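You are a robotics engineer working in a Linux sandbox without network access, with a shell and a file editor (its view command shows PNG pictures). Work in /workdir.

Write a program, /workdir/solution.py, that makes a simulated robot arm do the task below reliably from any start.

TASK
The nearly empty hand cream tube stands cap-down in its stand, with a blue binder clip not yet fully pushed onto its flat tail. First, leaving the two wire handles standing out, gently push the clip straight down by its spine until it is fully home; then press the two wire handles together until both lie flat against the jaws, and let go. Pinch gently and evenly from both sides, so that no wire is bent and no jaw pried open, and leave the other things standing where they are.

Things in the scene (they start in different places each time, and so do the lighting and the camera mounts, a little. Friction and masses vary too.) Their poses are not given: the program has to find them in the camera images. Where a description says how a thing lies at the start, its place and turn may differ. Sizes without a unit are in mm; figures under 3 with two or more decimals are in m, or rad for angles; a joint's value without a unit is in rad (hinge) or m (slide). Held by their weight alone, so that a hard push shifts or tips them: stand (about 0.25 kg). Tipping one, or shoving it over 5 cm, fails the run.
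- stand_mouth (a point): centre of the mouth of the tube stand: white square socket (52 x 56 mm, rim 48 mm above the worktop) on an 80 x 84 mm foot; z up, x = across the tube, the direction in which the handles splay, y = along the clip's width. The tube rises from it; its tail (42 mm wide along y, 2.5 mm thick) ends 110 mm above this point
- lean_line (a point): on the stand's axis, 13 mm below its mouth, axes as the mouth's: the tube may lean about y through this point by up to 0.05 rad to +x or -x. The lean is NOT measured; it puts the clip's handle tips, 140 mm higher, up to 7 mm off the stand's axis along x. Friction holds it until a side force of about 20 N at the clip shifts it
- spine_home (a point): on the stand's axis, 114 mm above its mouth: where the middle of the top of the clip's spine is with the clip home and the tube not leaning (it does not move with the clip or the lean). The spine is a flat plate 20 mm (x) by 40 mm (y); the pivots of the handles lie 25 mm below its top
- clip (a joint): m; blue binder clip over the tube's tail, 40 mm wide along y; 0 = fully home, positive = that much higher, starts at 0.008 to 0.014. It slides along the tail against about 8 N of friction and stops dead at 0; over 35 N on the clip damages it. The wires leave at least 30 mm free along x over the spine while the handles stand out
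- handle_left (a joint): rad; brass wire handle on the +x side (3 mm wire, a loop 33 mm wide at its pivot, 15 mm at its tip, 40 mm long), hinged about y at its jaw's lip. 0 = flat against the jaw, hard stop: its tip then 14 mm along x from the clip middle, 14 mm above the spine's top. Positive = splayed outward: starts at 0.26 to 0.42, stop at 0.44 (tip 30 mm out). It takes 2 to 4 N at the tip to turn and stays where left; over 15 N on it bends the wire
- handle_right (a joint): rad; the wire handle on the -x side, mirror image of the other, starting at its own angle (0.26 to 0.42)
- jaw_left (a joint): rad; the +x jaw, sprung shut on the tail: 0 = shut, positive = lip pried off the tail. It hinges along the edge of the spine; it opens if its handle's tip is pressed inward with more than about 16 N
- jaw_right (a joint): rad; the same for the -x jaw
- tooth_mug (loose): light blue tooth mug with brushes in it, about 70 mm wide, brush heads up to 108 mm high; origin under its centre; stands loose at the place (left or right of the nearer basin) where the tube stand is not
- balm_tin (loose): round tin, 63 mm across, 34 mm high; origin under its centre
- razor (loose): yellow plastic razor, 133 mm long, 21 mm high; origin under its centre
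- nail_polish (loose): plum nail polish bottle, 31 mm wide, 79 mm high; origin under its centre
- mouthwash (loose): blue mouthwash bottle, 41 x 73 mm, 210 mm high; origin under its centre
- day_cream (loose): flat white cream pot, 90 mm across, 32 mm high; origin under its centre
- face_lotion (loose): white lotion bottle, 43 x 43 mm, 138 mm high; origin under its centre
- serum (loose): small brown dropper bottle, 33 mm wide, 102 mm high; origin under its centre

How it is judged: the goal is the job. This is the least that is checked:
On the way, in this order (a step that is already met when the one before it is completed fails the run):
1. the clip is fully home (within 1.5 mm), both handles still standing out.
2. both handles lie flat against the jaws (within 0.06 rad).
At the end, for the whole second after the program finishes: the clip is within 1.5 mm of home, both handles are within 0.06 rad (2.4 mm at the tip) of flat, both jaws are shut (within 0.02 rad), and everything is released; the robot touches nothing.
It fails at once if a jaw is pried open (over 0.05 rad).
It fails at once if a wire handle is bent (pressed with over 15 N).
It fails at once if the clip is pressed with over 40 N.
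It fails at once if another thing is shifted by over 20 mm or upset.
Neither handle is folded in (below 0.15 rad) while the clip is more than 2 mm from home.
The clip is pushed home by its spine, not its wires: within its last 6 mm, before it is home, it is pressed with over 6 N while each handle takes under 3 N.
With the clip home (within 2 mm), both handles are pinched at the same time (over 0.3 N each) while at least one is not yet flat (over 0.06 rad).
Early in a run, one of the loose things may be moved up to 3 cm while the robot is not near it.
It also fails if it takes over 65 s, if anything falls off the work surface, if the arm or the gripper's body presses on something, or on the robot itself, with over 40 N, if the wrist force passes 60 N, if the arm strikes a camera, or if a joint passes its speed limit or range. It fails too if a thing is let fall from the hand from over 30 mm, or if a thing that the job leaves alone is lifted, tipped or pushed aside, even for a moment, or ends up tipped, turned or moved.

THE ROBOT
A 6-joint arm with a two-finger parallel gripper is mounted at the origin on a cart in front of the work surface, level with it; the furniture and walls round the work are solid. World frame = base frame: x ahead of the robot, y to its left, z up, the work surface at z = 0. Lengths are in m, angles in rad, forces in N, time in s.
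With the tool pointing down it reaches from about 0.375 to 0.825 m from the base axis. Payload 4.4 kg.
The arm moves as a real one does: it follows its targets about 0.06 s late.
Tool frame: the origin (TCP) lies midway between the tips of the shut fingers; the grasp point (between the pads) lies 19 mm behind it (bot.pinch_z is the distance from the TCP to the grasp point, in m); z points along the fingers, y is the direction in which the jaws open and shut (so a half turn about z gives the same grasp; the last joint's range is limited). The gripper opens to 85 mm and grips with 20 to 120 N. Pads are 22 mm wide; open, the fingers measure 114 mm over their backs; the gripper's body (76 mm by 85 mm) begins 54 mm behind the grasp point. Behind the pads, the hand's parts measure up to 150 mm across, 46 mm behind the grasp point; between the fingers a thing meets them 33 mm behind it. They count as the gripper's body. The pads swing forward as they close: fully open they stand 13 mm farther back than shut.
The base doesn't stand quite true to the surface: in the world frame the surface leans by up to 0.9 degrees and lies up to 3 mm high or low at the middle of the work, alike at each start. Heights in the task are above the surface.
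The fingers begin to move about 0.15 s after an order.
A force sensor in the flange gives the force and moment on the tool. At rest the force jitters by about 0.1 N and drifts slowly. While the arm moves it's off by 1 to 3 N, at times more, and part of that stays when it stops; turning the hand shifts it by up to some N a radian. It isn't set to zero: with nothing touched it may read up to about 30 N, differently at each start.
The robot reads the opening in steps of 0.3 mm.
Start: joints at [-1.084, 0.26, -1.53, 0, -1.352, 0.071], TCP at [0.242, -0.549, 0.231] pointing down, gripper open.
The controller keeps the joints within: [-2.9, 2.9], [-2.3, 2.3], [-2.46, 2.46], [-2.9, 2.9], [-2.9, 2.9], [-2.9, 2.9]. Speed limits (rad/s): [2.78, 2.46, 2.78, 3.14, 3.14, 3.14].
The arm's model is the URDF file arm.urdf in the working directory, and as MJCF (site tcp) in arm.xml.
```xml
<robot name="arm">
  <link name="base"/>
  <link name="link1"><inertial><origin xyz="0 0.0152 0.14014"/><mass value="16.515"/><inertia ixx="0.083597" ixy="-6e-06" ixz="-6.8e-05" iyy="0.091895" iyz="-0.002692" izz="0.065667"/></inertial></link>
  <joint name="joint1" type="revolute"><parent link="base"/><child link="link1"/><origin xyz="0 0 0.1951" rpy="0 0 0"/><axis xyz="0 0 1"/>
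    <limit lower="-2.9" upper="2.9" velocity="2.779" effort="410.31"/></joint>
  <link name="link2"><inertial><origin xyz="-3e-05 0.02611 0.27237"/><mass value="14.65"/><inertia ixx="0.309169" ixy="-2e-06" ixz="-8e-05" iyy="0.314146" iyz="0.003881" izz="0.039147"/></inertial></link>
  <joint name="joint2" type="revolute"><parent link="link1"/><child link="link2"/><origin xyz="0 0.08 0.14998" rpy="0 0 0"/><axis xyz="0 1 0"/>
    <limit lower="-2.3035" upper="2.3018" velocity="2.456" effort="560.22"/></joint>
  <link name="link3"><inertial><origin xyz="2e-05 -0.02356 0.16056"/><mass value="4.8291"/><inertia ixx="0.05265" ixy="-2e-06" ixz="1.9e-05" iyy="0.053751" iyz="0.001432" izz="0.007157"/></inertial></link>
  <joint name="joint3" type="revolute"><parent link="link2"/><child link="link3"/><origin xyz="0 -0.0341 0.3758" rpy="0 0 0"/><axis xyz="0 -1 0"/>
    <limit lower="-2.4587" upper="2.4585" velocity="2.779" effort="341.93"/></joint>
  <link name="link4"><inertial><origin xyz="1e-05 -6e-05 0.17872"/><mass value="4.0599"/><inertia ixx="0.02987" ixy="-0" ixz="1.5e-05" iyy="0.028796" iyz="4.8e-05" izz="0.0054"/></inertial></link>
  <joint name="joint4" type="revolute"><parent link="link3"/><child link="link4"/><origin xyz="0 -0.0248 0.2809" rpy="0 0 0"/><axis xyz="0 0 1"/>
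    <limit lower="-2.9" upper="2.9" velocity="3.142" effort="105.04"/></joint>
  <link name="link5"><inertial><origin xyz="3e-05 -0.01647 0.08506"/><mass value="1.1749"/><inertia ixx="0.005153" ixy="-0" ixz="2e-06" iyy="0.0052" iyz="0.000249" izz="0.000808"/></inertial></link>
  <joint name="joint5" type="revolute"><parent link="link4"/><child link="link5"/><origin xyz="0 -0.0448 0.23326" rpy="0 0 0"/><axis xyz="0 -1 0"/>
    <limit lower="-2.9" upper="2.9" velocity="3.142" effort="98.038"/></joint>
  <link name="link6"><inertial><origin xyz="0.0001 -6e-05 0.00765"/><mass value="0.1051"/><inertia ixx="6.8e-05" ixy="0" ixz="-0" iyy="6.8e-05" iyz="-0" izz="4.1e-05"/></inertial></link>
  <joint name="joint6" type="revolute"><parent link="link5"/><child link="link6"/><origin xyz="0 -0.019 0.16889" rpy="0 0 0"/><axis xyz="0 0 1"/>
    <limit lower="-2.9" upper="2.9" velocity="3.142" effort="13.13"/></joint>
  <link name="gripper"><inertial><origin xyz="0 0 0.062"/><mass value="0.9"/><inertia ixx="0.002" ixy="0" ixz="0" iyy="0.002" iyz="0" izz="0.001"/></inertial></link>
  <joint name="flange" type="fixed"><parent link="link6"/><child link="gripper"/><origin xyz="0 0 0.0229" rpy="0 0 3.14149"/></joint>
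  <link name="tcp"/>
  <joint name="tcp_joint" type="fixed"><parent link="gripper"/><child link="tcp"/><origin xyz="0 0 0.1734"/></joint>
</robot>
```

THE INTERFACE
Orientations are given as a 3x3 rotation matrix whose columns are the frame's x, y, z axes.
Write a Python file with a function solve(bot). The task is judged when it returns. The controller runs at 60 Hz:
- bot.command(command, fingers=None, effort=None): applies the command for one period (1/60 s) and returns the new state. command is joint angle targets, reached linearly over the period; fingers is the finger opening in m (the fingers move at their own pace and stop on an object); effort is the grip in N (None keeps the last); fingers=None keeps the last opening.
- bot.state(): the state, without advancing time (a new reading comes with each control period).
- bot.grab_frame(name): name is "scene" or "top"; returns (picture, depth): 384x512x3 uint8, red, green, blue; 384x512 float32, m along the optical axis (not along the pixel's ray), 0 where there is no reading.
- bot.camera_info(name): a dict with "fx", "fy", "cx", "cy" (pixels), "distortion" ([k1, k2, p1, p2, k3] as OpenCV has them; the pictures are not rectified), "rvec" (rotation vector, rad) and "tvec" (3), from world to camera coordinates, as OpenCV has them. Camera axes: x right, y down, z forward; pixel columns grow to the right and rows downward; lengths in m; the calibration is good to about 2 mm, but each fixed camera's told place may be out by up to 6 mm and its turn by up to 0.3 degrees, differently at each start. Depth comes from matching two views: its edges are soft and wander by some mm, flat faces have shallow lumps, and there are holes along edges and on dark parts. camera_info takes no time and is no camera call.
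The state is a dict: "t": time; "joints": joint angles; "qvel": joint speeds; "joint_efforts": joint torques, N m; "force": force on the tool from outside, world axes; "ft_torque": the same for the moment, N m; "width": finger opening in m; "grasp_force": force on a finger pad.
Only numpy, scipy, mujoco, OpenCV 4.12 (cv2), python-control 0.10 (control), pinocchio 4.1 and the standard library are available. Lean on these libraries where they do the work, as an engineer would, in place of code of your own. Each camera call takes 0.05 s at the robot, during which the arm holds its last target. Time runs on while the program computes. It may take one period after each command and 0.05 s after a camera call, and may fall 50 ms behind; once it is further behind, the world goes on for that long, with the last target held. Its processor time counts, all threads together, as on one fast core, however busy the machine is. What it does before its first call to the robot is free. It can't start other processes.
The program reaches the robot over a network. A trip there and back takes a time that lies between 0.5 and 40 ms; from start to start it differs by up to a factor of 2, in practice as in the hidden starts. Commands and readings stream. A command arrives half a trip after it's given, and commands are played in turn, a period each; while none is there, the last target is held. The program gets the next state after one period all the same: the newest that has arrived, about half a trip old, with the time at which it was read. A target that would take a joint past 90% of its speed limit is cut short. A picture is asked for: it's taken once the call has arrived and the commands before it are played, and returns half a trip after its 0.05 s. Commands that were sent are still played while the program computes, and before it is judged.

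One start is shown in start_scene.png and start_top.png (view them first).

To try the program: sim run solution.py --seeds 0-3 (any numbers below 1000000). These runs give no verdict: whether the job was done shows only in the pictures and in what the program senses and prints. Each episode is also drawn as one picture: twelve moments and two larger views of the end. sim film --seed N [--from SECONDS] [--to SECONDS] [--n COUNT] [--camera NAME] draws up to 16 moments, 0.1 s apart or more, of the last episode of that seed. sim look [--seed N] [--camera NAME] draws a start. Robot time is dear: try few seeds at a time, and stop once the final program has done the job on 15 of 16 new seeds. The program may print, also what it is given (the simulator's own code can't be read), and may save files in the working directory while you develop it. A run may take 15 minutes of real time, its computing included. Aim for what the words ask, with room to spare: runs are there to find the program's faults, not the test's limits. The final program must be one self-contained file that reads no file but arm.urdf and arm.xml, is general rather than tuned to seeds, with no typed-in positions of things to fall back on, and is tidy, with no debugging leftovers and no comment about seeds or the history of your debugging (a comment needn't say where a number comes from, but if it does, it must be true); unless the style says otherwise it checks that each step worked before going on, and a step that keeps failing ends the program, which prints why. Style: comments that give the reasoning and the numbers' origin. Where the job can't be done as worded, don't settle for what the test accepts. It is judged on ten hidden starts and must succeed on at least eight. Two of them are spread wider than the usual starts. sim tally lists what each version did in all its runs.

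View /workdir/start_scene.png

View /workdir/start_top.png

```bash
cd /workdir; ls -la; cat arm.xml; sim --help; sim run --help; nproc
```

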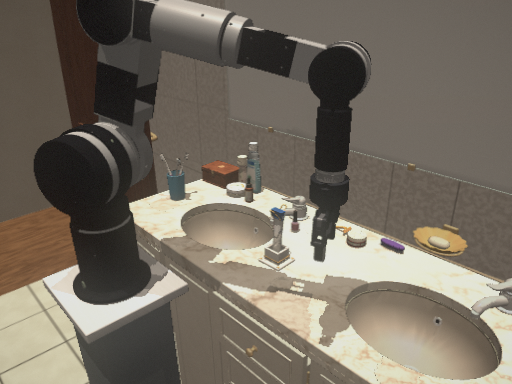

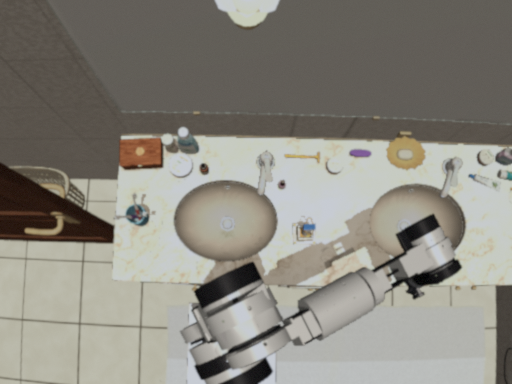

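```text
total 528
drwxr-xr-x  3 agent agent   4096 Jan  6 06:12 .
drwxr-xr-x 23 root  root    4096 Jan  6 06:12 ..
-rw-r--r--  1 agent agent   3039 Jan  1  1970 arm.urdf
-rw-r--r--  1 agent agent   2074 Jan  1  1970 arm.xml
drwxr-xr-x  2 agent agent   4096 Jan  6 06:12 pics
-rw-r--r--  1 agent agent 277515 Jan  1  1970 start_scene.png
-rw-r--r--  1 agent agent 238398 Jan  1  1970 start_top.png
<mujoco model="arm">
  <compiler angle="radian" eulerseq="XYZ"/>
  <worldbody>
    <body name="link1" pos="0 0 0.1951" euler="0 0 0">
      <joint name="joint1" axis="0 0 1" range="-2.9 2.9" armature="19.8"/>
      <inertial pos="0 0.0152 0.14014" mass="16.515" fullinertia="0.083597 0.091895 0.065667 -6e-06 -6.8e-05 -0.002692"/>
      <body name="link2" pos="0 0.08 0.14998" euler="0 0 0">
        <joint name="joint2" axis="0 1 0" range="-2.3035 2.3018" armature="60.9"/>
        <inertial pos="-3e-05 0.02611 0.27237" mass="14.65" fullinertia="0.309169 0.314146 0.039147 -2e-06 -8e-05 0.003881"/>
        <body name="link3" pos="0 -0.0341 0.3758" euler="0 0 0">
          <joint name="joint3" axis="0 -1 0" range="-2.4587 2.4585" armature="18.8"/>
          <inertial pos="2e-05 -0.02356 0.16056" mass="4.8291" fullinertia="0.05265 0.053751 0.007157 -2e-06 1.9e-05 0.001432"/>
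          <body name="link4" pos="0 -0.0248 0.2809" euler="0 0 0">
            <joint name="joint4" axis="0 0 1" range="-2.9 2.9" armature="0.999"/>
            <inertial pos="1e-05 -6e-05 0.17872" mass="4.0599" fullinertia="0.02987 0.028796 0.0054 -0 1.5e-05 4.8e-05"/>
            <body name="link5" pos="0 -0.0448 0.23326" euler="0 0 0">
              <joint name="joint5" axis="0 -1 0" range="-2.9 2.9" armature="0.68"/>
              <inertial pos="3e-05 -0.01647 0.08506" mass="1.1749" fullinertia="0.005153 0.0052 0.000808 -0 2e-06 0.000249"/>
              <body name="link6" pos="0 -0.019 0.16889" euler="0 0 0">
                <joint name="joint6" axis="0 0 1" range="-2.9 2.9" armature="0.0923"/>
                <inertial pos="0.0001 -6e-05 0.00765" mass="0.1051" fullinertia="6.8e-05 6.8e-05 4.1e-05 0 -0 -0"/>
                <body name="gripper" pos="0 0 0.0229" euler="0 0 3.14149">
                  <inertial pos="0 0 0.062" mass="0.9" diaginertia="0.002 0.002 0.001"/>
                  <site name="tcp" pos="0 0 0.1734"/>
                </body>
              </body>
            </body>
          </body>
        </body>
      </body>
    </body>
  </worldbody>
</mujoco>usage: sim [-h] {run,look,film,tally} ...

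positional arguments:
  {run,look,film,tally}

options:
  -h, --help            show this help message and exit
usage: sim run [-h] [--seeds SEEDS] [--film] program

positional arguments:
  program

options:
  -h, --help     show this help message and exit
  --seeds SEEDS
  --film
4
```

```bash
cd /workdir; sim look --help; sim film --help; mkdir -p data; cat > cap.py <<'E'
import numpy as np, pickle, os, time
def solve(bot):
    out={'info':{n:bot.camera_info(n) for n in('scene','top')},'st':bot.state(),'pz':bot.pinch_z}
    for n in('scene','top'):
        out[n]=[bot.grab_frame(n) for _ in range(6)]
    k=0
    while os.path.exists(f'data/cap{k}.pkl'):k+=1
    pickle.dump(out,open(f'data/cap{k}.pkl','wb'))
    print(k,out['info'],out['st'],out['pz'],[a for a in dir(bot) if a[0]!='_'])
E
sim run cap.py --seeds 0-3; ls data pics
```

```text
usage: sim look [-h] [--seed SEED] [--camera CAMERA]

options:
  -h, --help       show this help message and exit
  --seed SEED
  --camera CAMERA
usage: sim film [-h] [--seed SEED] [--from START] [--to STOP] [--n N]
                [--camera CAMERA]

options:
  -h, --help       show this help message and exit
  --seed SEED
  --from START
  --to STOP
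  --n N
  --camera CAMERA
seed 0: ran (2.32 s, 0.12 s of it while the program computed)
  peaks (forces smoothed over 0.04 s; joint_speed as a share of its limit): {'wrist_N': 0.04, 'joint_speed': 0.0}
  printed:
    1 {'scene': {'fx': 409.37566619720076, 'fy': 409.37566619720076, 'cx': 258.8814366479933, 'cy': 192.46918054506082, 'distortion': array([-0.06927297,  0.        ,  0.        ,  0.        ,  0.        ]), 'rvec': array([ 1.87585481, -0.76715465,  0.4401835 ]), 'tvec': array([-0.41367613,  0.24344712,  1.18733032])}, 'top': {'fx': 512.8440484920156, 'fy': 512.8440484920156, 'cx': 253.55549521887417, 'cy': 195.4419457845806, 'distortion': array([-0.20664853,  0.        ,  0.        ,  0.        ,  0.        ]), 'rvec': array([ 2.13953043, -2.13407708,  0.17201401]), 'tvec': array([-0.05303505,  0.53355842,  1.81907678])}} {'t': 0.0, 'joints': array([-1.08383409e+00,  2.60486176e-01, -1.53039062e+00,  8.68782909e-05,
           -1.35170165e+00,  7.12205057e-02]), 'qvel': array([ 0.00029805, -0.00018975, -0.00117898, -0.00026406, -0.00014455,
           -0.00014332]), 'joint_efforts': array([ 3.43612539e-01, -7.20621222e+01,  3.60758567e+01, -1.28120222e+00,
            2.31832423e-02,  2.89828322e-03]), 'force': array([  3.90824315,   6.81100015, -11.3637303 ]), 'ft_torque': array([ 0.21609894, -0.02468919,  0.06028063]), 'grasp_force': 0.0, 'width': 0.085255} 0.0187 ['PlanningError', 'camera_info', 'command', 'grab_frame', 'pinch_z', 'state']
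seed 1: ran (2.23 s)
  peaks (forces smoothed over 0.04 s; joint_speed as a share of its limit): {'wrist_N': 0.04, 'joint_speed': 0.0}
  printed:
    3 {'scene': {'fx': 409.37566619720076, 'fy': 409.37566619720076, 'cx': 258.8814366479933, 'cy': 192.46918054506082, 'distortion': array([-0.06927297,  0.        ,  0.        ,  0.        ,  0.        ]), 'rvec': array([ 1.88675818, -0.74641625,  0.46277801]), 'tvec': array([-0.42624493,  0.24556072,  1.16351513])}, 'top': {'fx': 512.8440484920156, 'fy': 512.8440484920156, 'cx': 253.55549521887417, 'cy': 195.4419457845806, 'distortion': array([-0.20664853,  0.        ,  0.        ,  0.        ,  0.        ]), 'rvec': array([ 2.12637077, -2.16758105,  0.15424801]), 'tvec': array([-0.0575091 ,  0.50076034,  1.82391407])}} {'t': 0.0, 'joints': array([-1.08379707e+00,  2.60520105e-01, -1.53044225e+00,  5.00267924e-05,
           -1.35169119e+00,  7.13184312e-02]), 'qvel': array([-2.70638965e-04,  2.11136603e-04, -1.05768504e-03,  4.39724111e-05,
            1.43792277e-03,  5.74228602e-04]), 'joint_efforts': array([ 3.45158218e-01, -7.20714689e+01,  3.60793845e+01, -1.28014370e+00,
            3.10596776e-02,  6.68477364e-03]), 'force': array([ 0.82070052, -6.99267421, -2.94376987]), 'ft_torque': array([0.01993775, 0.00715997, 0.0005601 ]), 'grasp_force': 0.0, 'width': 0.085255} 0.0187 ['PlanningError', 'camera_info', 'command', 'grab_frame', 'pinch_z', 'state']
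seed 2: ran (2.11 s)
  peaks (forces smoothed over 0.04 s; joint_speed as a share of its limit): {'wrist_N': 0.04, 'joint_speed': 0.0}
  printed:
    0 {'scene': {'fx': 409.37566619720076, 'fy': 409.37566619720076, 'cx': 258.8814366479933, 'cy': 192.46918054506082, 'distortion': array([-0.06927297,  0.        ,  0.        ,  0.        ,  0.        ]), 'rvec': array([ 1.8960118 , -0.7406196 ,  0.46490976]), 'tvec': array([-0.42412046,  0.22904134,  1.19322214])}, 'top': {'fx': 512.8440484920156, 'fy': 512.8440484920156, 'cx': 253.55549521887417, 'cy': 195.4419457845806, 'distortion': array([-0.20664853,  0.        ,  0.        ,  0.        ,  0.        ]), 'rvec': array([ 2.10310391, -2.16702433,  0.16197595]), 'tvec': array([-0.04695593,  0.52089594,  1.84710782])}} {'t': 0.0, 'joints': array([-1.08374723e+00,  2.60521372e-01, -1.53041844e+00,  8.34258744e-05,
           -1.35173147e+00,  7.13481329e-02]), 'qvel': array([-0.00037319, -0.00030231,  0.00016752,  0.00037491,  0.00103945,
           -0.00074801]), 'joint_efforts': array([ 3.43638145e-01, -7.20777519e+01,  3.60755782e+01, -1.28134432e+00,
            2.38300033e-02, -5.08718427e-03]), 'force': array([-0.29847324, -2.253926  , -9.88498959]), 'ft_torque': array([ 0.06654807, -0.14499434,  0.03206719]), 'grasp_force': 0.0, 'width': 0.085255} 0.0187 ['PlanningError', 'camera_info', 'command', 'grab_frame', 'pinch_z', 'state']
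seed 3: ran (2.24 s)
  peaks (forces smoothed over 0.04 s; joint_speed as a share of its limit): {'wrist_N': 0.04, 'joint_speed': 0.0}
  printed:
    2 {'scene': {'fx': 409.37566619720076, 'fy': 409.37566619720076, 'cx': 258.8814366479933, 'cy': 192.46918054506082, 'distortion': array([-0.06927297,  0.        ,  0.        ,  0.        ,  0.        ]), 'rvec': array([ 1.9052332 , -0.70442751,  0.47264455]), 'tvec': array([-0.41589157,  0.23320996,  1.18511304])}, 'top': {'fx': 512.8440484920156, 'fy': 512.8440484920156, 'cx': 253.55549521887417, 'cy': 195.4419457845806, 'distortion': array([-0.20664853,  0.        ,  0.        ,  0.        ,  0.        ]), 'rvec': array([ 2.12840969, -2.15584713,  0.15445253]), 'tvec': array([-0.05905775,  0.51509399,  1.84487123])}} {'t': 0.0, 'joints': array([-1.08378314e+00,  2.60514710e-01, -1.53045541e+00,  7.92185683e-05,
           -1.35164136e+00,  7.12989239e-02]), 'qvel': array([-0.00050862,  0.00047706, -0.00026544,  0.00053861,  0.00037869,
           -0.00055489]), 'joint_efforts': array([ 3.37672453e-01, -7.20883079e+01,  3.60739724e+01, -1.27334768e+00,
            2.71935131e-02, -9.74983292e-04]), 'force': array([3.36670739, 0.32332989, 0.972384  ]), 'ft_torque': array([-0.00933119, -0.04388128,  0.03201077]), 'grasp_force': 0.0, 'width': 0.085255} 0.0187 ['PlanningError', 'camera_info', 'command', 'grab_frame', 'pinch_z', 'state']
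4 run
data:
cap0.pkl
cap1.pkl
cap2.pkl
cap3.pkl

pics:
```

```bash
cd /workdir; cat > v.py <<'E'
import numpy as np,pickle,cv2
for n in('scene','top'):
    rows=[]
    for k in range(4):
        d=pickle.load(open(f'data/cap{k}.pkl','rb'))
        rows.append(d[n][0][0])
    cv2.imwrite(f'pics/all_{n}.png',np.vstack([np.hstack(rows[:2]),np.hstack(rows[2:])])[...,::-1])
E
python3 v.py; python3 -c "import matplotlib; print(matplotlib.__version__)"
```

View /workdir/pics/all_scene.png

View /workdir/pics/all_top.png

```text
3.11.2
```

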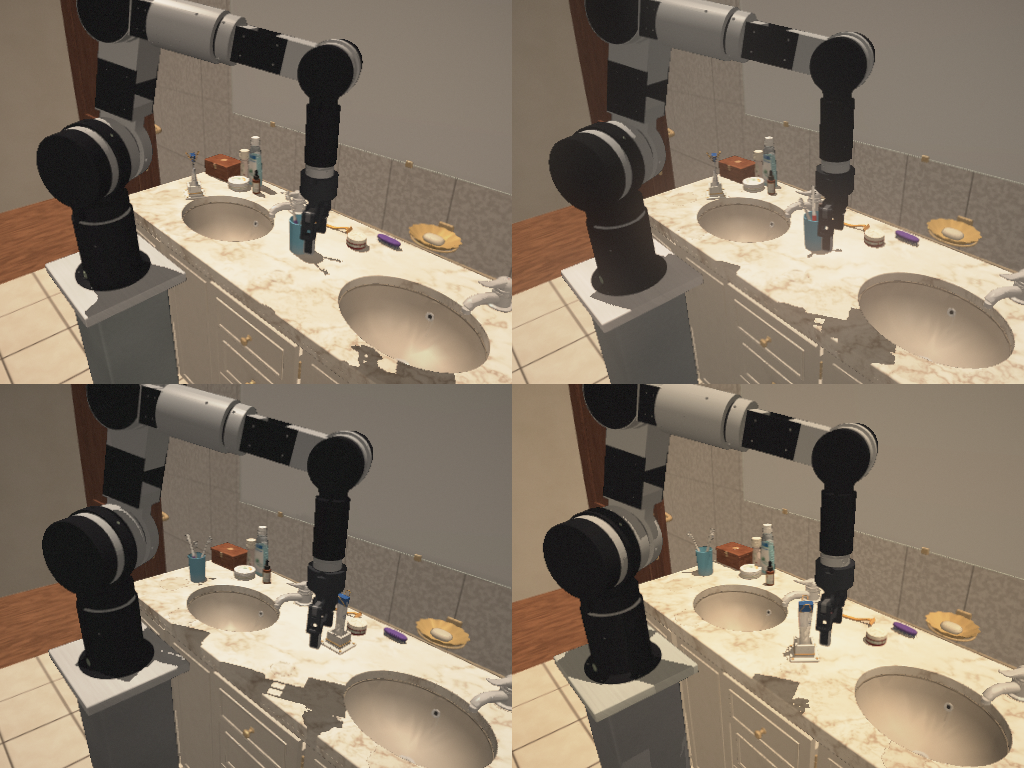

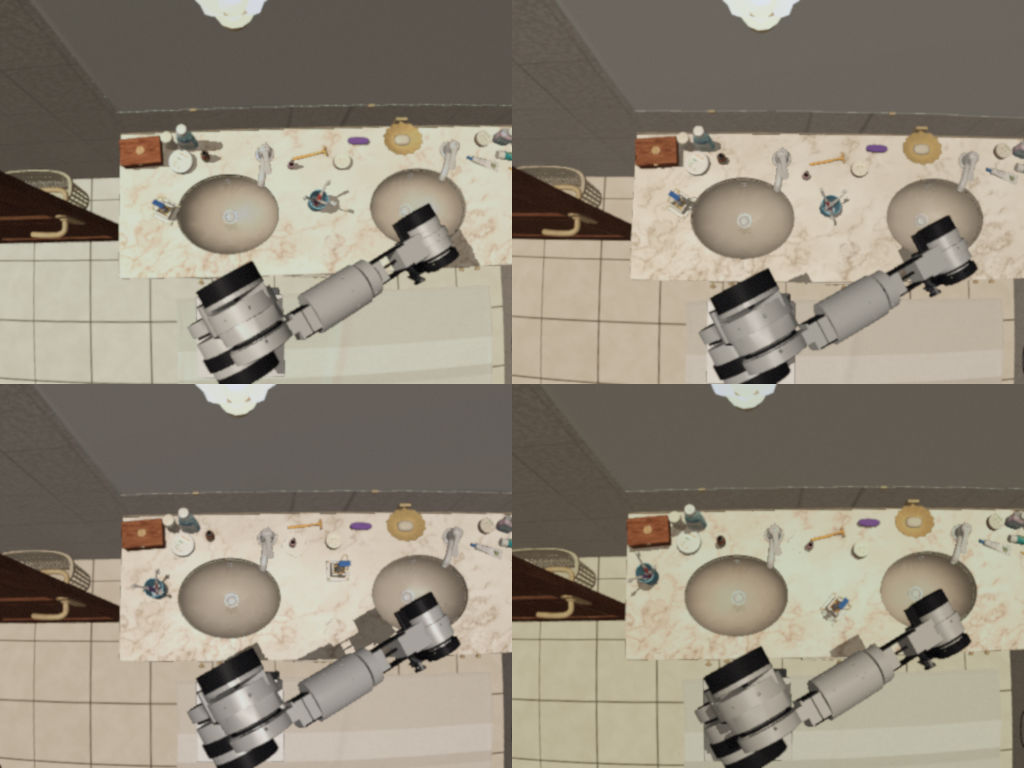

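```bash
cd /workdir; cat > v.py <<'E'
import numpy as np,pickle,cv2
import matplotlib; matplotlib.use('Agg'); import matplotlib.pyplot as plt
C={'scene':[(194,175),(203,175),(340,238),(292,245)],'top':[(163,207),(166,201),(339,185),(323,222)]}
def cloud(dep,I):
    K=np.array([[I['fx'],0,I['cx']],[0,I['fy'],I['cy']],[0,0,1]])
    u,v=np.meshgrid(np.arange(512.),np.arange(384.))
    n=cv2.undistortPoints(np.stack([u,v],-1).reshape(-1,1,2),K,I['distortion']).reshape(384,512,2)
    P=np.dstack([n,np.ones((384,512))])*dep[...,None]
    R=cv2.Rodrigues(I['rvec'])[0]
    return (P-I['tvec'])@R
if __name__=='__main__':
  for n in('scene','top'):
    f,ax=plt.subplots(3,4,figsize=(20,15))
    for k in range(4):
        d=pickle.load(open(f'data/cap{k}.pkl','rb'))
        u,v=C[n][k]; r=38 if n=='scene' else 22
        s=np.s_[v-r:v+r,u-r:u+r]
        I=d['info'][n]; print(n,-cv2.Rodrigues(I['rvec'])[0].T@I['tvec'])
        ax[0,k].imshow(d[n][0][0][s]); 
        ax[1,k].imshow(np.mean([x[0] for x in d[n]],0)[s]/255)
        dep=d[n][0][1]; P=cloud(dep,I); z=P[...,2]; z[dep==0]=np.nan
        ax[2,k].imshow(z[s],vmin=-.02,vmax=.2)
        D=np.array([x[1] for x in d[n]])[:,v-r:v+r,u-r:u+r];D[D==0]=np.nan;print(np.nanmedian(np.nanstd(D,0)), np.std([x[0][s] for x in d[n]],0).mean())
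    plt.tight_layout();plt.savefig(f'pics/z_{n}.png',dpi=80)
E
python3 v.py 2>/dev/null
```

View /workdir/pics/z_scene.png

View /workdir/pics/z_top.png

```text
scene [-0.34957758 -1.01707344  0.70673497]
0.0048771147 0.6919153188313991
scene [-0.34500559 -1.01675167  0.69809376]
0.004866977 0.687214764158048
scene [-0.339979   -1.005408    0.71092519]
0.0027244962 0.7800769024321599
scene [-0.32880638 -0.99837343  0.7006348 ]
0.0026228258 0.6511413011039389
top [ 0.22047384 -0.0719924   1.90566343]
0.0046601957 0.49204061863127185
top [ 0.23416206 -0.05371542  1.88117528]
0.00487701 0.49283993995312264
top [ 0.23566842 -0.07240545  1.90041505]
0.0048116897 0.43960133242555255
top [ 0.23388978 -0.06439464  1.87666717]
0.004627333 0.47720277335300043
```

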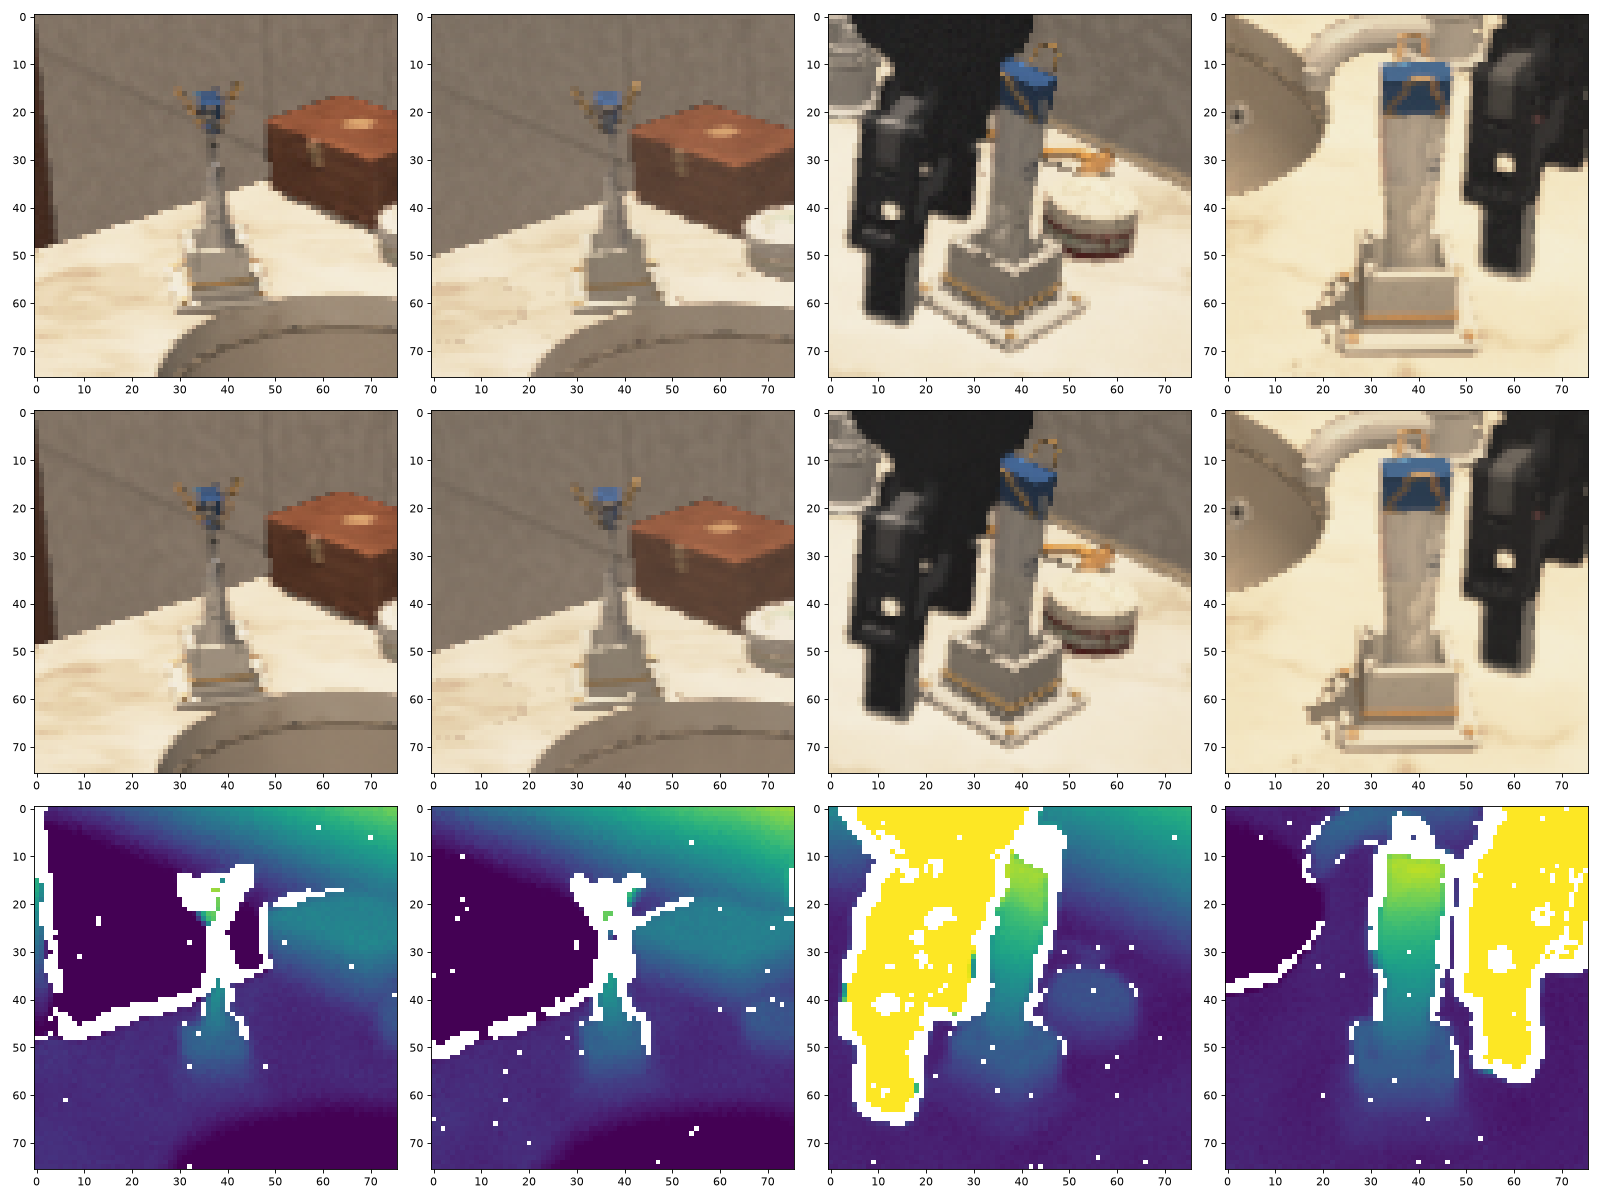

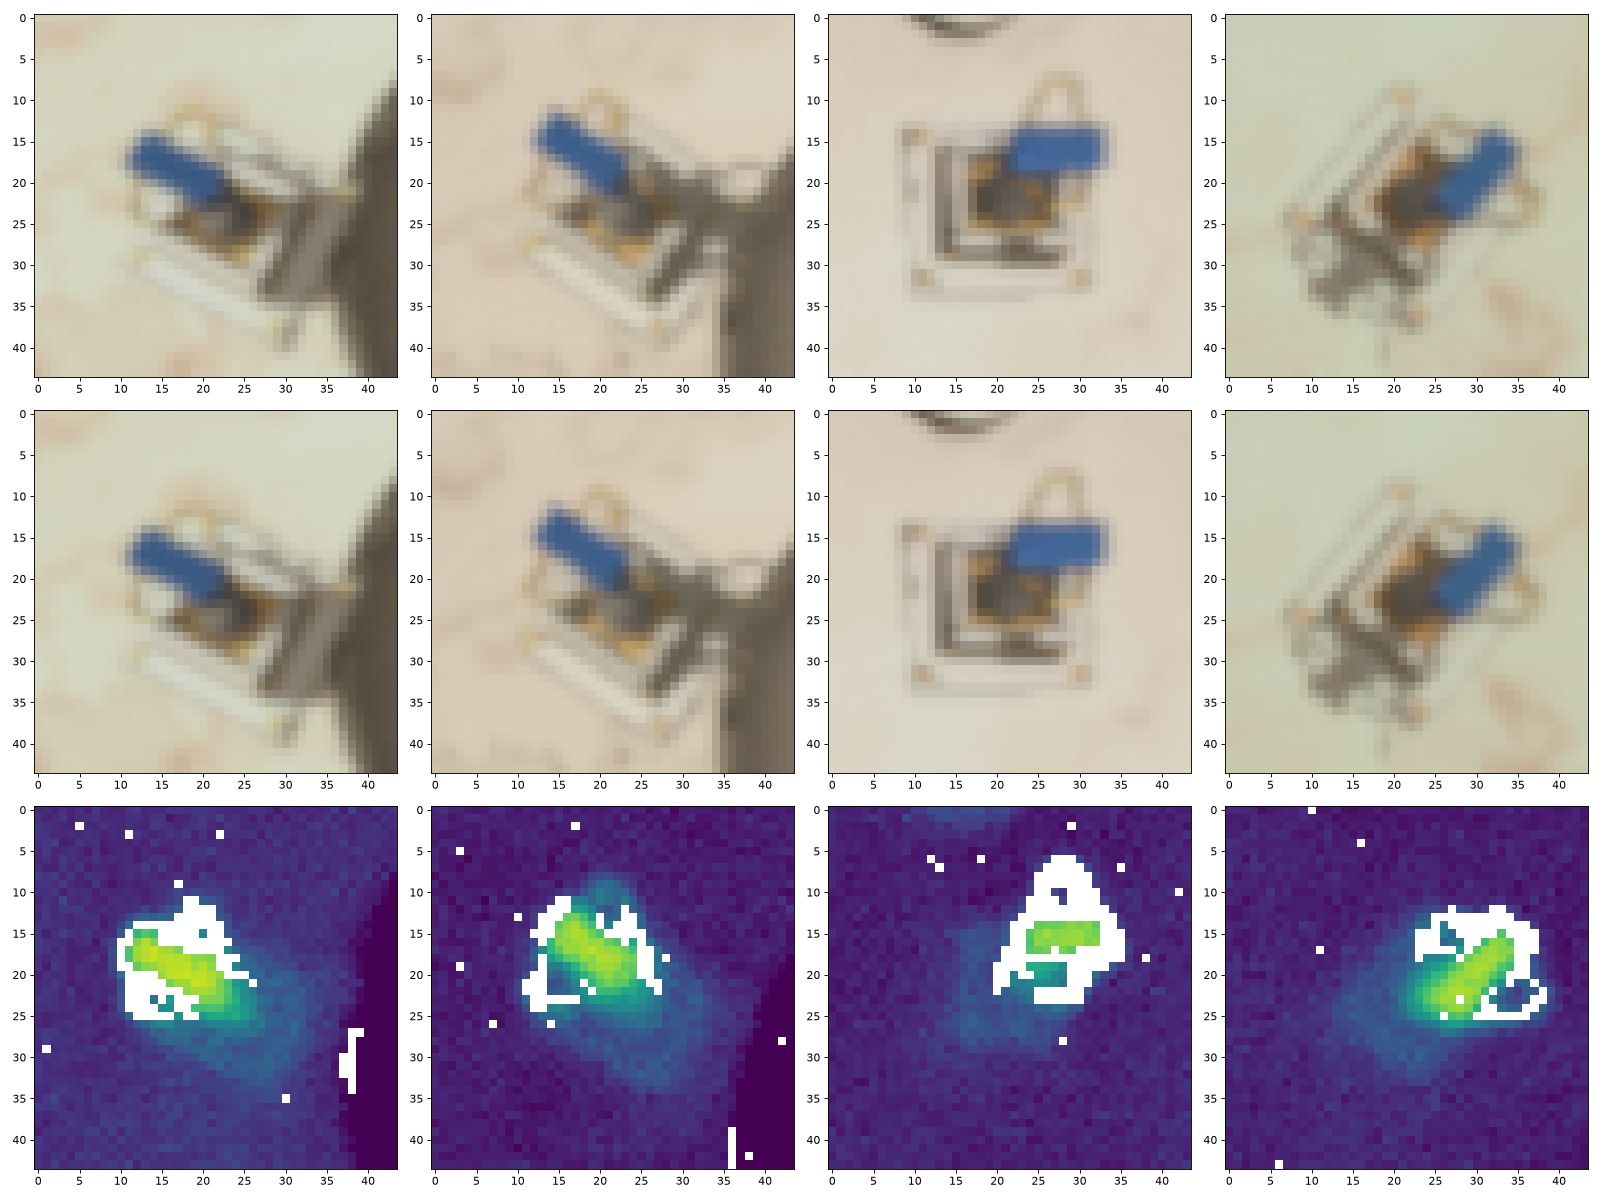

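```bash
cd /workdir; cat > v2.py <<'E'
from v import *
f,ax=plt.subplots(1,2,figsize=(20,10))
d=pickle.load(open('data/cap0.pkl','rb'))
for a,n in zip(ax,('top','scene')):
    dep=np.median([x[1] for x in d[n]],0);P=cloud(dep,d['info'][n]);m=(dep>0)&(P[...,2]>-.2)
    p=P[m];o=np.argsort(p[:,2]);p=p[o]
    s=a.scatter(p[:,1],p[:,0],c=p[:,2],s=3,cmap='turbo',vmin=-.1,vmax=.8);a.set_xlim(1,-1);a.set_ylim(-.4,1.1);a.set_aspect(1);a.grid()
plt.colorbar(s);plt.tight_layout();plt.savefig('pics/map.png',dpi=80)
E
python3 v2.py
cat > exp1.py <<'E'
import numpy as np, pickle, mujoco, cv2
from scipy.spatial.transform import Rotation as Rot
M=mujoco.MjModel.from_xml_path('arm.xml');D=mujoco.MjData(M)
def fk(q):
    D.qpos[:]=q;mujoco.mj_kinematics(M,D);mujoco.mj_comPos(M,D);return D.site_xpos[0].copy(),D.site_xmat[0].reshape(3,3).copy()
def ik(p,R,q):
    q=q.copy();J=np.zeros((6,6))
    for i in range(100):
        a,b=fk(q);e=np.r_[p-a,cv2.Rodrigues(R@b.T)[0].ravel()]
        if np.abs(e).max()<2e-5 and i>0:break
        mujoco.mj_jacSite(M,D,J[:3],J[3:],0);s=np.linalg.solve(J.T@J+1e-6*np.eye(6),J.T@e);q+=s*min(1,.3/(np.abs(s).max()+1e-12))
    return q
def down(yaw):
    y=np.array([np.cos(yaw),np.sin(yaw),0]);z=np.array([0,0,-1.]);return np.c_[np.cross(y,z),y,z]
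def solve(bot):
    log=[];pics=[];S={'q':bot.state()['joints'].copy(),'w':.085,'tag':''}
    def cmd(q):
        s=bot.command(q,fingers=S['w'],effort=20);S['q']=q;log.append(dict(s,tag=S['tag'],cmd=q,wc=S['w']))
    def hold(T):
        for _ in range(int(T*60)):cmd(S['q'])
    def mj(q,T):
        q0=S['q'];n=int(T*60)
        for i in range(1,n+1):t=i/n;cmd(q0+(q-q0)*t**3*(10-15*t+6*t*t))
    def go(p,R,T):mj(ik(np.array(p),R,S['q']),T)
    def snap(tag):
        pics.append((tag,bot.state(),{n:[bot.grab_frame(n) for _ in range(2)] for n in('scene','top')}))
    p,R=fk(S['q']);print(p,R)
    go(p+[0,0,.15],R,1)
    y0=np.arctan2(R[1,1],R[0,1]);print(y0)
    yaw=np.pi*np.round((y0+.8)/np.pi)
    for tilt,P in((.6,[.47,-.42,.22]),(.9,[.47,-.42,.22]),(.7,[.5,.15,.22])):
        Rt=Rot.from_rotvec([tilt,0,0]).as_matrix()@down(yaw)
        if P[1]>0: go([.5,-.3,.36],Rt,1);go([.5,.15,.36],Rt,1.5)
        S['w']=.085;go(P,Rt,2);print(S['q'].round(2));hold(.4);snap('open');S['w']=0;hold(1.2);snap('shut')
    S['w']=.085;go([.5,.15,.25],down(yaw-.6),2);hold(.4);snap('open');S['w']=0;hold(1.2);snap('shut')
    R=down(yaw-.6);p=np.array([.5,.15,.25]);S['tag']='f';hold(1.5)
    for d,T in(([0,0,-.03],1),([0,0,-.02],4),([.001,0,0],.3),([.001,0,0],.3),([-.001,0,0],.3),([.006,0,0],3),([0,-.006,0],3),([0,.005,0],.6)):
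        p=p+d;go(p,R,T);hold(.8)
    S['tag']='w';S['w']=.07;hold(1.2)
    for i in range(240):S['w']=.07-.04*i/240;cmd(S['q'])
    hold(.5)
    for i in range(180):S['w']=.03-.003*i/180;cmd(S['q'])
    hold(.5)
    pickle.dump((log,pics,{n:bot.camera_info(n) for n in('scene','top')}),open('data/exp1.pkl','wb'))
E
python3 - <<'E'
import sys;sys.path.insert(0,'/workdir')
import os;os.chdir('/workdir')
from exp1 import *
q=np.array([-1.084, 0.26, -1.53, 0, -1.352, 0.071]);p,R=fk(q);print(p,R);y0=np.arctan2(R[1,1],R[0,1]);yaw=np.pi*np.round((y0+.8)/np.pi);print(y0,yaw)
for tilt,P in((.6,[.47,-.42,.22]),(.9,[.47,-.42,.22]),(.7,[.5,.15,.22])):
    q=ik(np.array(P),Rot.from_rotvec([tilt,0,0]).as_matrix()@down(yaw),q);print(q)
print(ik(np.array([.5,.15,.25]),down(yaw-.6),q))
E
```

View /workdir/pics/map.png

```text
[ 0.24215177 -0.5487906   0.23125405] [[ 4.04012400e-01 -9.14753488e-01 -1.90555330e-04]
 [-9.14753418e-01 -4.04012444e-01  3.60027436e-04]
 [-4.06323078e-04  2.88555911e-05 -9.99999917e-01]]
-2.7256936673427568 -3.141592653589793
[-0.87860761  0.8160207  -0.86555185  0.39338051 -1.91854857  0.74065876]
[-0.94664968  1.1085512  -0.51914881  0.60873308 -2.21337115  0.8166968 ]
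[-0.11521127  0.1057245  -1.82368257  0.71156526 -1.37036346  1.25072185]
[ 3.73346653e-01  4.52663340e-02 -1.73179946e+00 -2.17216388e-10
 -1.36452686e+00  2.54424563e+00]
```

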